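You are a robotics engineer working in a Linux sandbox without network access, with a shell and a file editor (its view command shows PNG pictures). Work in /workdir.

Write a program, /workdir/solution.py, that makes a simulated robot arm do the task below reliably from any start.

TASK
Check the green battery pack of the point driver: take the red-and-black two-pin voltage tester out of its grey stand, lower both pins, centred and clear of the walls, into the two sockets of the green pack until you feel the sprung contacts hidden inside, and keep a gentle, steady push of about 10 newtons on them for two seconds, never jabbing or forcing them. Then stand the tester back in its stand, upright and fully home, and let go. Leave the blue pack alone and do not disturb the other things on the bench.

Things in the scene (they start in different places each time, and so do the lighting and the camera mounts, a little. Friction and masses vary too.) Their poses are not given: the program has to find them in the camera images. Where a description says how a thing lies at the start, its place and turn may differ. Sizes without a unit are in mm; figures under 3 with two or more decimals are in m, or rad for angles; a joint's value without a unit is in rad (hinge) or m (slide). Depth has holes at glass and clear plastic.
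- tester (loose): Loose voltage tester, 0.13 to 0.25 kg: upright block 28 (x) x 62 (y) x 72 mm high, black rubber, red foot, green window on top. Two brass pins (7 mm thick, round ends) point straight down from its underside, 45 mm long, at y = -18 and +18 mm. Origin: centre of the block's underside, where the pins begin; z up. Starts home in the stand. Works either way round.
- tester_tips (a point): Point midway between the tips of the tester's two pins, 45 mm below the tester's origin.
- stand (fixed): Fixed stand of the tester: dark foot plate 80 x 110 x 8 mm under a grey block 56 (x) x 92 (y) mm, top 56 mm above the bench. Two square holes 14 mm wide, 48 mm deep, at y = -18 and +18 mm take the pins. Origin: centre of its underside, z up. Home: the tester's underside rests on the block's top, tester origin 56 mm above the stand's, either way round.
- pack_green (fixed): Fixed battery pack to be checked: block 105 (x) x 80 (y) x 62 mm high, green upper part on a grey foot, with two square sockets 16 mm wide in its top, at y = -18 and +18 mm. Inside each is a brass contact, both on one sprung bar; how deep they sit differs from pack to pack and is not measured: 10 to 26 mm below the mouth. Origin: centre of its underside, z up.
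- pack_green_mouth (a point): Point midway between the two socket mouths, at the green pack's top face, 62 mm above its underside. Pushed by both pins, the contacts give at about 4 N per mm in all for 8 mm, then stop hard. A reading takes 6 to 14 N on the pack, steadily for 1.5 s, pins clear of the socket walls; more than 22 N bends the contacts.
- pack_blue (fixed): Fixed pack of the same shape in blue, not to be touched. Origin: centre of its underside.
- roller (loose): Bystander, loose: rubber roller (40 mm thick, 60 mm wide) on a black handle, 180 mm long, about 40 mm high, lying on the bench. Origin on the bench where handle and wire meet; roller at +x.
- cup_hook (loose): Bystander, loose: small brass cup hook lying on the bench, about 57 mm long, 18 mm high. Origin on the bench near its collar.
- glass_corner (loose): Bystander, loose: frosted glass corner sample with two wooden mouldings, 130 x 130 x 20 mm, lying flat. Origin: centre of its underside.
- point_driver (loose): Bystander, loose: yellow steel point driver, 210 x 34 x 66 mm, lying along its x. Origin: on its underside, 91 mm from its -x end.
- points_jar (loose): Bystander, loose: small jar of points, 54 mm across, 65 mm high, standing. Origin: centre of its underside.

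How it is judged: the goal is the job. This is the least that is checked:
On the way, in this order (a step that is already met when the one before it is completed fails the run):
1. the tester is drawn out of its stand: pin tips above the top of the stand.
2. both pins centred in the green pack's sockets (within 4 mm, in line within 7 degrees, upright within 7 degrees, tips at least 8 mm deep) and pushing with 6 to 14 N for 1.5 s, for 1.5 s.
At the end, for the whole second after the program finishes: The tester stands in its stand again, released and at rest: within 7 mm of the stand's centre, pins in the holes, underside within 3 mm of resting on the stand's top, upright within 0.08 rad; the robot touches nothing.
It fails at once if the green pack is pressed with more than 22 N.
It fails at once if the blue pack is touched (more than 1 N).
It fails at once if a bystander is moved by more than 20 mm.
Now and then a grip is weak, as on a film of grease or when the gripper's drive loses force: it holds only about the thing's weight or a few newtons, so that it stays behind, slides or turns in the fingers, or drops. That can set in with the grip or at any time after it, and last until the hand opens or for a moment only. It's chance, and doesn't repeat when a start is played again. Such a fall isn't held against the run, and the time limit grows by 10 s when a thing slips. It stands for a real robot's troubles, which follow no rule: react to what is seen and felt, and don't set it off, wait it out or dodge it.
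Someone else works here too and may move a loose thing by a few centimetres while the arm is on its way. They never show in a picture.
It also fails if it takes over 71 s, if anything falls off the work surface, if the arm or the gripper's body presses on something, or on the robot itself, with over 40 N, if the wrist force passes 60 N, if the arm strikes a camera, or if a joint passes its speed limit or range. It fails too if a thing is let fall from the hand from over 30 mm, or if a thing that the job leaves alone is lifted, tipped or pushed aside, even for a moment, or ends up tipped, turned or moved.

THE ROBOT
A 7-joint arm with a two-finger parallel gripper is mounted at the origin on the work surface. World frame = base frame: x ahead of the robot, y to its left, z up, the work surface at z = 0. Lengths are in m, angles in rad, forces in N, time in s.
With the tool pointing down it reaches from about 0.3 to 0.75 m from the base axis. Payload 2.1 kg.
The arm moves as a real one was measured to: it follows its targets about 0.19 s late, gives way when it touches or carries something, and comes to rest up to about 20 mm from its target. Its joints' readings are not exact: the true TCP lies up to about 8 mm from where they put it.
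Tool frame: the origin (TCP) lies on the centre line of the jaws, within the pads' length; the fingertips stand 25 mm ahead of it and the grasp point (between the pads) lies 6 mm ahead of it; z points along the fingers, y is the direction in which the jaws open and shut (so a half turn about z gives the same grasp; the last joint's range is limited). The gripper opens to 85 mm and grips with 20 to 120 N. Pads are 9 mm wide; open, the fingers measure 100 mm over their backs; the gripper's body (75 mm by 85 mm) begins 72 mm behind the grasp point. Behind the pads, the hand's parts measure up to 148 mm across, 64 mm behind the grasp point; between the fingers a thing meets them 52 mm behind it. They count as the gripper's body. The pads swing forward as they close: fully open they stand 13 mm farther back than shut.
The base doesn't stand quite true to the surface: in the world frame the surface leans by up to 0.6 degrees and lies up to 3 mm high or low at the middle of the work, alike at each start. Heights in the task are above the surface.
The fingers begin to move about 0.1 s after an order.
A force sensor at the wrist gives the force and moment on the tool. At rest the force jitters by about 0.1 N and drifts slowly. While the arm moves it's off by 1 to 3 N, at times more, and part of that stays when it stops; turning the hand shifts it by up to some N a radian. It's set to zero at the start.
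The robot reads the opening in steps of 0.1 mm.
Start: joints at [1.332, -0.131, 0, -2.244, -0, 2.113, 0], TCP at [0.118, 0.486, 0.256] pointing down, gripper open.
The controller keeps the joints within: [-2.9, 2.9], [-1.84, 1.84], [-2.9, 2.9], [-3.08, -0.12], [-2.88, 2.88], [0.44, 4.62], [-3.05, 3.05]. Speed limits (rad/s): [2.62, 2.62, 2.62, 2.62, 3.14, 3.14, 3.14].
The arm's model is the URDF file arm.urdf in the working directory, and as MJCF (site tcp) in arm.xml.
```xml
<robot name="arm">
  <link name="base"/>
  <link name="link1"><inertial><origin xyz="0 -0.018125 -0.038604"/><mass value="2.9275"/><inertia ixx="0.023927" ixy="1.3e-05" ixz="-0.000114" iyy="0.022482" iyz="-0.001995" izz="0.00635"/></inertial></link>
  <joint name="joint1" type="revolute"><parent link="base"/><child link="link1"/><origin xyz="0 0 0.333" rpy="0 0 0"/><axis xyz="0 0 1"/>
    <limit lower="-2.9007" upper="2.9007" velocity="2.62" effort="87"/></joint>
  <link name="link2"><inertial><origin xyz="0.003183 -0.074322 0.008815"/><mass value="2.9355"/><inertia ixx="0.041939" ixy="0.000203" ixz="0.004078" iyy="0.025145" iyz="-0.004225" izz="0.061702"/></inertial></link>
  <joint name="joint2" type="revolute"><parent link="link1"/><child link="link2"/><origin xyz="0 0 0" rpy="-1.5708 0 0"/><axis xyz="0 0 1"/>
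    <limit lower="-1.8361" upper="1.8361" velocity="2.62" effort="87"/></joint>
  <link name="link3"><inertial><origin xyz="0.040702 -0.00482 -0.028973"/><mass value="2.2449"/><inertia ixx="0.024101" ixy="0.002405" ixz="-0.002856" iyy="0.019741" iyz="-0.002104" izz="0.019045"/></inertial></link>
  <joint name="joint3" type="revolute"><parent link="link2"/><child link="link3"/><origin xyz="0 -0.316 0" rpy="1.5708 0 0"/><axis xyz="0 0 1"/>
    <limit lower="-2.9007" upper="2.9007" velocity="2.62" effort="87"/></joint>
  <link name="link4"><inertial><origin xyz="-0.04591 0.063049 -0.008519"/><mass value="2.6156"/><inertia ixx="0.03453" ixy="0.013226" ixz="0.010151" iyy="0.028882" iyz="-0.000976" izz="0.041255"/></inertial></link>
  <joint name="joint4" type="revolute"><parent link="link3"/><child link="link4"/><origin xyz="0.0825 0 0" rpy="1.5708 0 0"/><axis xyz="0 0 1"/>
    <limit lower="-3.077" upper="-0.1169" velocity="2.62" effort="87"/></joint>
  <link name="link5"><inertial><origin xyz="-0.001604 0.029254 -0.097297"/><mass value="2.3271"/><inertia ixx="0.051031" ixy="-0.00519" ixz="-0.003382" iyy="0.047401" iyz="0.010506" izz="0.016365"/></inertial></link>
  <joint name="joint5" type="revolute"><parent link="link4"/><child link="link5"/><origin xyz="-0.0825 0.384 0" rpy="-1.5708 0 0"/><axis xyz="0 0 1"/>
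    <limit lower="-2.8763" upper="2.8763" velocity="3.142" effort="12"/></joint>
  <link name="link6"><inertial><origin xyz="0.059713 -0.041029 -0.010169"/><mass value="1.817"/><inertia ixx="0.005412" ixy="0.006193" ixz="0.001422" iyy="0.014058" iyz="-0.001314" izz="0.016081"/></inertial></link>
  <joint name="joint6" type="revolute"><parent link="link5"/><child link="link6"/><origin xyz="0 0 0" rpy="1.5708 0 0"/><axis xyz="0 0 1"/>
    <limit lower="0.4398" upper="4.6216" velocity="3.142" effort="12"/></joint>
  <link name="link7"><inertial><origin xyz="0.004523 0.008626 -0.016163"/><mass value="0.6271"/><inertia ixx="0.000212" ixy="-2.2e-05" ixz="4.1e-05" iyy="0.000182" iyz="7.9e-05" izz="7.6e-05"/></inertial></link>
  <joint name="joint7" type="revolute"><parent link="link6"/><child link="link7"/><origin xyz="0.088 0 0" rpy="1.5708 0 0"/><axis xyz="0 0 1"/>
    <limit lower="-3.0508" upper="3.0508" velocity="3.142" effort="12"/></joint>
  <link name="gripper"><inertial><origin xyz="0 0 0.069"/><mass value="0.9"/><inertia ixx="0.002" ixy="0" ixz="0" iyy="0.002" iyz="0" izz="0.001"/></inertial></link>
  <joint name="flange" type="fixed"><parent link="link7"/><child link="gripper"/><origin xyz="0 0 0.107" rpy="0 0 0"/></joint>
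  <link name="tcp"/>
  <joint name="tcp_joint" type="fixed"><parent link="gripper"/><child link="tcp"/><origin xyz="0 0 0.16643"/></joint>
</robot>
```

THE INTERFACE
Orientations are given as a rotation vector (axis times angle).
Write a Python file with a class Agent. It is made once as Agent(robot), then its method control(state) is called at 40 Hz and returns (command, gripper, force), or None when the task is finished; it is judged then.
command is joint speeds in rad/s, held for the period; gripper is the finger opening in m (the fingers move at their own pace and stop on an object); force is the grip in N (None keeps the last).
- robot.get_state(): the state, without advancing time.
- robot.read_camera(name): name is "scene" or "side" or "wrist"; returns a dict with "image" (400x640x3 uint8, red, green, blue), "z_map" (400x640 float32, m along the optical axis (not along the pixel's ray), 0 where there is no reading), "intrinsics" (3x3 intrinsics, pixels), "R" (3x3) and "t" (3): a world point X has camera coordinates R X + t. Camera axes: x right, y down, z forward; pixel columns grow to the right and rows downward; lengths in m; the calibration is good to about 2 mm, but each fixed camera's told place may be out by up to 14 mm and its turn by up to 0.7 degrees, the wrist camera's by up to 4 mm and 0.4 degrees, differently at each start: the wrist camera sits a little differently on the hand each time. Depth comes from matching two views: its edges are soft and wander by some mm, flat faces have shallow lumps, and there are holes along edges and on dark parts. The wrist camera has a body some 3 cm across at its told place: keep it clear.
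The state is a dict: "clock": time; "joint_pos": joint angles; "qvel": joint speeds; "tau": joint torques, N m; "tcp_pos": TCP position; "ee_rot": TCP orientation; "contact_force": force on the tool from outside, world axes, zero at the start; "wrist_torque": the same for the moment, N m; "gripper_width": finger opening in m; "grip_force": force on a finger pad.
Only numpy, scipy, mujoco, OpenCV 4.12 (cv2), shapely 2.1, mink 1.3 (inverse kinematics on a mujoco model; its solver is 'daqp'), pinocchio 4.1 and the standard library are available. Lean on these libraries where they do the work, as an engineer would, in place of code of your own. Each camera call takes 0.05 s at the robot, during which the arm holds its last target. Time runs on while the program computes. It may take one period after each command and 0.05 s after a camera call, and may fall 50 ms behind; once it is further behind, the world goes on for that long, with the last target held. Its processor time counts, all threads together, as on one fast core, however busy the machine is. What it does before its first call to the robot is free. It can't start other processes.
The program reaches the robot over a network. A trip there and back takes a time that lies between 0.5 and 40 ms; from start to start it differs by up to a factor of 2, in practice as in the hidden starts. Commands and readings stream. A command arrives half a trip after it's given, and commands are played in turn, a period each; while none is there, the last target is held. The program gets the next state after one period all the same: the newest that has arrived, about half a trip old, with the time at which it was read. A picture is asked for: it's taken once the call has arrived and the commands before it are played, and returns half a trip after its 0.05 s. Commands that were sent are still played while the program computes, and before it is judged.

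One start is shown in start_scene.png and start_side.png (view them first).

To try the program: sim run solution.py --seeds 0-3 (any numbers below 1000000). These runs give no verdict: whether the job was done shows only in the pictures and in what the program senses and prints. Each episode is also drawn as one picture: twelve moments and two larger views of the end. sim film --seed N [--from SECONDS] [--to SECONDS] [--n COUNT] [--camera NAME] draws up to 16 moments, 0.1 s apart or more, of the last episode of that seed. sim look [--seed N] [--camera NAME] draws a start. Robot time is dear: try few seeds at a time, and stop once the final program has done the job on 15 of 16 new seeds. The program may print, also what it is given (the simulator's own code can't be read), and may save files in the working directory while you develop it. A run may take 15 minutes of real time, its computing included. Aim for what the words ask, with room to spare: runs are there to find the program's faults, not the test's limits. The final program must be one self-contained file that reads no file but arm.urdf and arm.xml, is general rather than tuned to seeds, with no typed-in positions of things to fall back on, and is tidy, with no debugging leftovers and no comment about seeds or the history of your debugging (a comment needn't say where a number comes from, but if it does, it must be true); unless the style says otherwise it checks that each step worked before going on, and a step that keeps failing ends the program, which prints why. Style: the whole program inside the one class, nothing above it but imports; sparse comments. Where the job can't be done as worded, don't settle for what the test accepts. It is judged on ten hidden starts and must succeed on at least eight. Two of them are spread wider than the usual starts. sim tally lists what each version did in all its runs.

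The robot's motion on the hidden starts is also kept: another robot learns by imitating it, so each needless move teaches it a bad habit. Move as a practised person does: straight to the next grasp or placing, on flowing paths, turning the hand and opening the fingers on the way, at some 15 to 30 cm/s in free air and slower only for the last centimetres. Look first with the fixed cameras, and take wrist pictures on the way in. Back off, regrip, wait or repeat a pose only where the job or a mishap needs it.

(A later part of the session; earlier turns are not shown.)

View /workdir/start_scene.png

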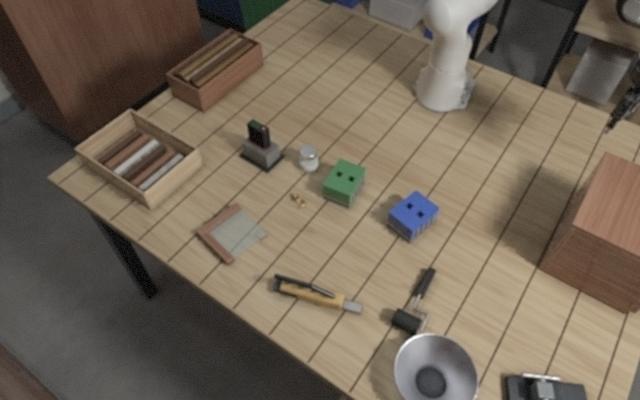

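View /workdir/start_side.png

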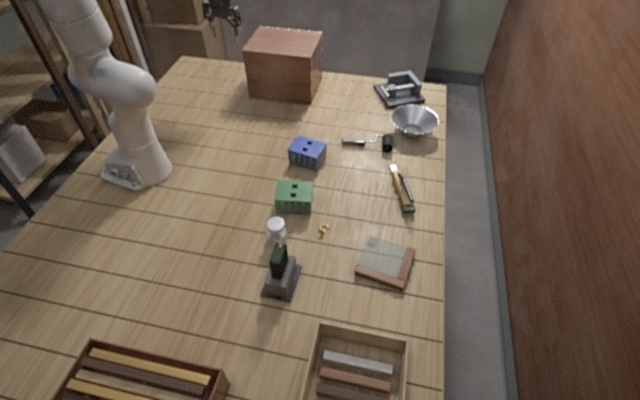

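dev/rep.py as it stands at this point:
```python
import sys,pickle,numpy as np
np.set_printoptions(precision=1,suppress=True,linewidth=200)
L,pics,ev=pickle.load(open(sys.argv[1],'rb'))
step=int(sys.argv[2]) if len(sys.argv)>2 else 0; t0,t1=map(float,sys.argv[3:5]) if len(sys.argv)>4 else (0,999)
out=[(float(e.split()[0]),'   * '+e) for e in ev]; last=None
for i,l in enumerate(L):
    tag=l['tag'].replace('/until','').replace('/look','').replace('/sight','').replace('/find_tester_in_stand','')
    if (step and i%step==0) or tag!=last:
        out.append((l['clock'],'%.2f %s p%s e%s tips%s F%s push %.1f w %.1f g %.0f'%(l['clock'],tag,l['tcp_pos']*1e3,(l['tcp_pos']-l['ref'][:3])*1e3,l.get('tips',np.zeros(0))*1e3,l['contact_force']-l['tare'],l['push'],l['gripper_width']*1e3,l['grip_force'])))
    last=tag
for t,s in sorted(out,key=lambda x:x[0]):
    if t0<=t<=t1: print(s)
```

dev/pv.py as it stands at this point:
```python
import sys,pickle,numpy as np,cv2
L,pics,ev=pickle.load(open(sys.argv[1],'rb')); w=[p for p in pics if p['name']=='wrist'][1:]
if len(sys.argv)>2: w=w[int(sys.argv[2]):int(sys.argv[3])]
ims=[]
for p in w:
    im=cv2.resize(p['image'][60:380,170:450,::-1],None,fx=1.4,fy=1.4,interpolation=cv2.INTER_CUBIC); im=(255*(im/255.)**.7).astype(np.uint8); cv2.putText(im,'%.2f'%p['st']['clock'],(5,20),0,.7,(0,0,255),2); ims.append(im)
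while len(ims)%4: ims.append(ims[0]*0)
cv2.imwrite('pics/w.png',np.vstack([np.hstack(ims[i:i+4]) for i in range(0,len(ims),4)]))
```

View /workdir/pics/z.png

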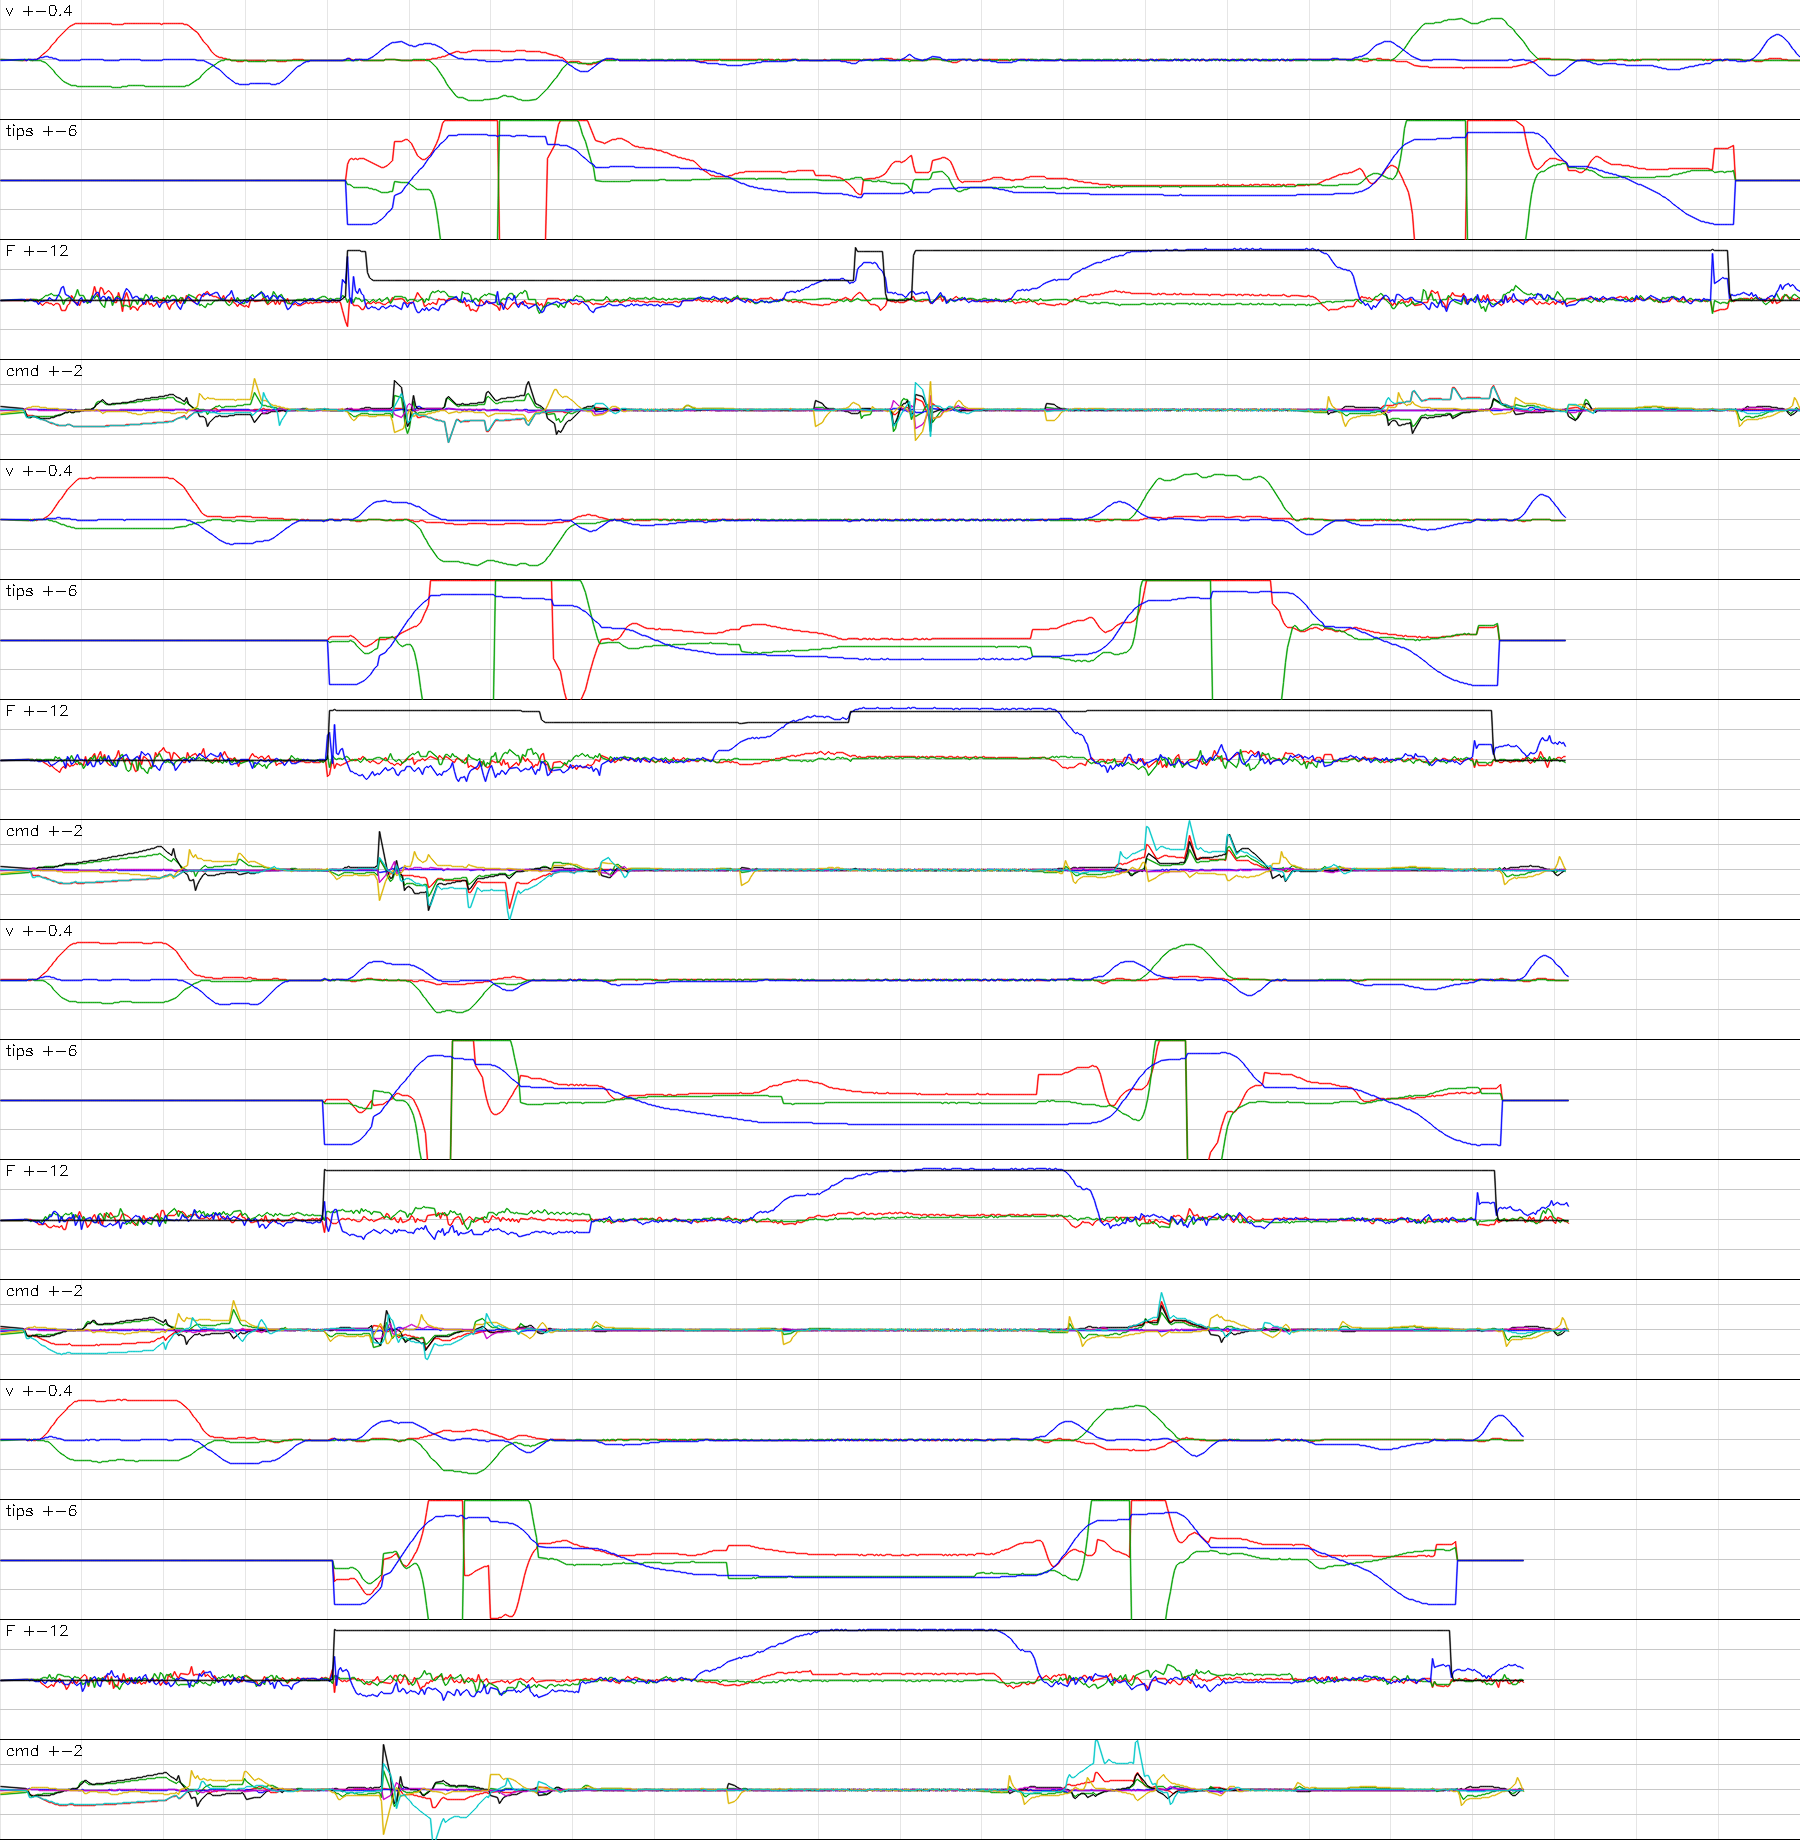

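```bash
cd /workdir; for f in data/run_216639_13262.pkl data/run_216603_9399.pkl data/run_216612_9402.pkl; do python dev/rep.py $f | grep '\*' | cut -c5-150; echo; done; python dev/pv.py data/run_216639_13262.pkl 2 14
```

View /workdir/pics/w.png

```text
 2.11 site stand True [106] [522.6 239.4   5.6  -0.5  -1.2  14. ] d [15.8 -8.7  5.6]
 2.11 tester True [106, 24] [-1.1 -0.7 56.   0.   0.   0.4]
 2.92 site stand True [173] [521.3 240.    5.   -0.6  -1.2  14. ] d [-1.3  0.5 -0.6]
 2.92 tester True [173, 23] [-1.2 -0.4 56.   0.   0.   1.6]
 4.62 held False jaw -1.8 [48] [   0.9   -2.7   52.2 -179.5   -0.7   91.5] [ 1.3 -3.2 97.2]
 5.28 held False jaw -1.8 [52] [   0.9   -2.5   52.3 -179.6   -0.5   91.3] [ 1.3 -2.9 97.3]
 5.87 held False jaw -1.8 [52] [   0.8   -2.5   52.3 -179.6   -0.6   91.5] [ 1.1 -3.  97.3]
 5.87 site green pack True [119] [507.6  75.7   5.1  -0.9  -1.1  19. ] d [ 11.1 -12.3   5.1] tips [ 3.5 21.9 35.7]
 6.42 held False jaw -1.8 [53] [   0.6   -2.3   52.3 -179.7   -0.4   91.5] [ 0.9 -2.6 97.3]
 6.42 site green pack True [104] [507.4  76.2   4.9  -0.9  -1.1  18.7] d [-0.2  0.5 -0.1] tips [ 2.4 -0.3 13.8]
 9.64 held False jaw -1.8 [49] [   0.7   -2.8   52.2 -179.7   -0.8   91.7] [ 1.  -3.4 97.2]
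 9.64 site green pack True [85] [506.5  76.7   4.8  -0.9  -1.1  18.7] d [-0.9  0.5 -0.1] tips [  1.7  -0.4 -22.8]
 12.75 held False jaw -1.8 [47] [   0.9   -1.9   52.2 -179.5   -0.    91.4] [ 1.4 -1.9 97.2]
 12.75 site green pack True [83] [506.   76.6   4.6  -0.9  -1.1  18.7] d [-0.5 -0.  -0.3] tips [  2.6  -0.1 -24.3]
 14.27 held False jaw -1.8 [54] [   0.9   -2.3   52.3 -179.5   -0.4   91.6] [ 1.3 -2.6 97.3]
 14.85 held False jaw -1.8 [52] [   0.8   -2.6   52.2 -179.6   -0.7   91.9] [ 1.2 -3.2 97.2]
 14.85 site stand True [122] [521.9 240.3   4.9  -0.6  -1.2  13.8] d [ 0.6  0.3 -0.1] tips [ -5.2 -13.3  46.8]
 15.51 held False jaw -1.8 [54] [   0.9   -2.5   52.3 -179.5   -0.5   91.3] [ 1.3 -2.9 97.3]
 15.51 site stand True [155] [521.1 240.4   5.1  -0.5  -1.2  13.8] d [-0.9  0.1  0.2] tips [ 2.7 -0.2 12.7]
 18.17 held False jaw -1.8 [46] [   1.    -2.8   52.2 -179.5   -0.8   91.4] [ 1.3 -3.4 97.2]
 18.17 site stand True [143] [520.1 240.8   5.   -0.5  -1.2  14. ] d [-1.   0.4 -0.1] tips [  1.2   0.6 -44.9]
 19.25 site stand True [170] [520.7 240.5   4.9  -0.5  -1.2  14. ] d [ 0.6 -0.3 -0.1]
 19.25 tester True [170, 29] [-1.4 -0.1 56.   0.   0.  -1.6]

 2.22 site stand True [117] [587.6 390.4   6.7   0.7  -1.1 -14.4] d [19.7 -3.9  6.7]
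 2.22 tester True [117, 27] [ 0.4 -0.6 56.   0.   0.  -0.3]
 3.01 site stand True [149] [587.1 389.9   6.3   0.7  -1.1 -14.2] d [-0.5 -0.5 -0.3]
 3.01 tester True [149, 35] [-0.  -0.3 56.   0.   0.   0.2]
 4.69 held False jaw 0.9 [46] [  -1.2    0.5   52.9 -179.5   -0.2   90.1] [-0.8  0.3 97.9]
 5.33 held False jaw 0.9 [47] [  -1.4    0.9   53.  -179.8    0.1   90.5] [-1.2  1.  98. ]
 5.81 held False jaw 0.9 [45] [  -1.2    0.5   52.9 -179.7   -0.2   90.4] [-0.9  0.4 97.9]
 6.29 held False jaw 0.9 [45] [  -1.2    0.4   52.9 -179.4   -0.3   90.2] [-0.7  0.1 97.9]
 6.83 held False jaw 0.9 [44] [ -1.5   0.7  53.3 179.9  -0.   89.6] [-1.6  0.7 98.3]
 6.83 site green pack True [138] [554.1 -85.    6.1  -0.6  -1.1  14.6] d [14.4 -8.   6.1] tips [-1.9 23.2 34.5]
 7.41 held False jaw 0.9 [50] [  -1.3    0.2   53.4 -179.8   -0.5   89.2] [-1.1 -0.2 98.4]
 7.41 site green pack True [101] [553.9 -85.4   6.1  -0.6  -1.   14.6] d [-0.2 -0.5  0. ] tips [ 0.1 -0.4 12.7]
 9.12 held False jaw 0.9 [54] [ -1.5   0.1  53.4 180.   -0.6  89.3] [-1.6 -0.4 98.4]
 9.12 site green pack True [84] [553.5 -85.2   6.   -0.6  -1.   14.6] d [-0.4  0.2 -0.1] tips [  1.4  -1.2 -14.9]
 12.69 held False jaw 0.9 [57] [ -2.2   0.4  51.1 179.7  -0.3  89.8] [-2.4  0.2 96.1]
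 12.69 site green pack True [86] [553.2 -85.2   5.8  -0.6  -1.   14.6] d [-0.4  0.  -0.2] tips [  1.1  -1.7 -16.5]
 14.11 held False jaw 0.9 [49] [  -1.4    0.4   51.1 -179.7   -0.3   89.4] [-1.1  0.2 96.1]
 14.60 held False jaw 0.9 [43] [  -1.3    0.6   51.2 -179.6   -0.1   89.6] [-1.   0.4 96.2]
 15.08 held False jaw 0.9 [41] [  -1.6    1.1   51.1 -179.8    0.3   90.1] [-1.4  1.3 96.1]
 15.62 held False jaw 0.9 [46] [  -1.8    1.2   51.3 -179.6    0.5   90. ] [-1.5  1.6 96.3]
 15.62 site stand True [109] [587.5 389.6   6.5   0.7  -1.2 -14.2] d [ 0.4 -0.3  0.2] tips [  3.6 -13.5  47.7]
 16.25 held False jaw 0.9 [47] [  -1.7    1.1   51.3 -179.5    0.3   90. ] [-1.2  1.4 96.3]
 16.25 site stand True [153] [587.  390.1   6.5   0.7  -1.2 -14.2] d [-0.5  0.5 -0. ] tips [ 1.2  1.3 13.8]
 18.13 held False jaw 0.9 [46] [  -1.4    1.    51.3 -179.3    0.3   89.9] [-0.8  1.2 96.3]
 18.13 site stand True [130] [586.1 389.8   6.4   0.7  -1.1 -14.3] d [-0.9 -0.3 -0.1] tips [  1.2   1.4 -45.1]
 19.22 site stand True [165] [586.8 389.9   6.2   0.7  -1.1 -14.3] d [ 0.7  0.1 -0.2]
 19.22 tester True [165, 36] [ 0.9  0.7 56.   0.   0.   0.6]

 3.48 site stand True [180] [ 519.8 -330.9    7.5   -1.    -0.6   14.2] d [3.1 2.4 7.5]
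 3.48 tester True [180, 26] [ 3.1 -1.2 56.   0.   0.  -0.1]
 4.29 site stand True [183] [ 519.5 -328.8    7.    -1.1   -0.6   14.3] d [-0.3  2.  -0.5]
 4.29 tester True [183, 36] [ 0.1 -0.9 56.   0.   0.  -0.6]
 6.03 held False jaw 1.2 [57] [   2.5    0.3   52.5 -179.6   -0.6   89.4] [ 2.8 -0.2 97.5]
 6.68 held False jaw 1.2 [53] [   2.3    0.5   52.4 -179.8   -0.4   89.5] [ 2.4  0.2 97.4]
 7.17 held False jaw 1.2 [49] [   2.8    0.3   52.4 -179.2   -0.6   89.3] [ 3.4 -0.2 97.4]
 7.66 held False jaw 1.2 [54] [   2.5    0.6   52.4 -179.6   -0.3   89.6] [ 2.8  0.3 97.4]
 8.14 held False jaw 1.2 [50] [   2.5    0.6   52.4 -179.7   -0.3   89.4] [ 2.7  0.3 97.4]
 8.73 held False jaw 1.2 [47] [   2.7    0.2   52.4 -179.5   -0.6   89. ] [ 3.1 -0.2 97.4]
 8.73 site green pack True [59] [447.6 333.5   4.6   0.3  -1.   -6.5] d [2.1 7.6 4.6] tips [  6.  -22.9  37. ]
 9.32 held False jaw 1.2 [48] [   2.4    0.5   52.4 -179.7   -0.4   89.5] [ 2.6  0.2 97.4]
 9.32 site green pack True [99] [446.9 333.4   4.7   0.4  -1.   -6.4] d [-0.7 -0.   0.1] tips [ 2.4  0.8 12.8]
 12.03 held False jaw 1.2 [50] [  2.    0.5  52.4 180.   -0.3  89.4] [ 2.   0.3 97.4]
 12.03 site green pack True [96] [446.3 333.5   4.4   0.4  -1.   -6.3] d [-0.6  0.1 -0.2] tips [  1.5   0.1 -18.2]
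 15.12 held False jaw 1.2 [50] [   2.5    0.6   52.3 -179.5   -0.3   89.4] [ 2.9  0.4 97.3]
 15.12 site green pack True [94] [445.9 333.2   4.2   0.4  -0.9  -6.4] d [-0.4 -0.3 -0.2] tips [  1.3   0.7 -19.9]
 16.62 held False jaw 1.2 [52] [   2.5    0.3   52.5 -179.6   -0.6   89.3] [ 2.8 -0.1 97.5]
 17.11 held False jaw 1.2 [50] [   2.6    0.2   52.4 -179.5   -0.7   88.9] [ 3.  -0.4 97.4]
 17.60 held False jaw 1.2 [51] [   2.4    0.4   52.3 -179.8   -0.6   89.2] [ 2.6 -0.1 97.3]
 18.08 held False jaw 1.2 [54] [   2.6    0.6   52.4 -179.4   -0.3   89.8] [ 3.   0.4 97.4]
 18.72 held False jaw 1.2 [52] [   2.4    0.3   52.4 -179.7   -0.6   89.2] [ 2.6 -0.1 97.4]
 18.72 site stand True [179] [ 519.9 -329.6    7.4   -1.1   -0.7   14.1] d [ 0.4 -0.8  0.4] tips [ 1.5 15.  47.3]
 19.35 held False jaw 1.2 [57] [   2.9    0.3   52.5 -179.3   -0.6   89.2] [ 3.4 -0.2 97.5]
 19.35 site stand True [143] [ 519.6 -328.7    7.3   -1.1   -0.6   14.2] d [-0.3  0.9 -0.2] tips [ 0.8 -1.7 13.7]
 21.57 held False jaw 1.2 [54] [   2.7    0.1   52.4 -179.5   -0.8   89.1] [ 3.1 -0.6 97.4]
 21.57 site stand True [118] [ 519.4 -327.9    7.1   -1.    -0.7   14.2] d [-0.2  0.8 -0.2] tips [  0.3  -1.9 -45. ]
 22.65 site stand True [175] [ 519.4 -328.5    7.    -1.    -0.6   14.3] d [-0.1 -0.5 -0.1]
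 22.65 tester True [175, 29] [-2.5 -2.7 56.   0.   0.  -0.7]
```

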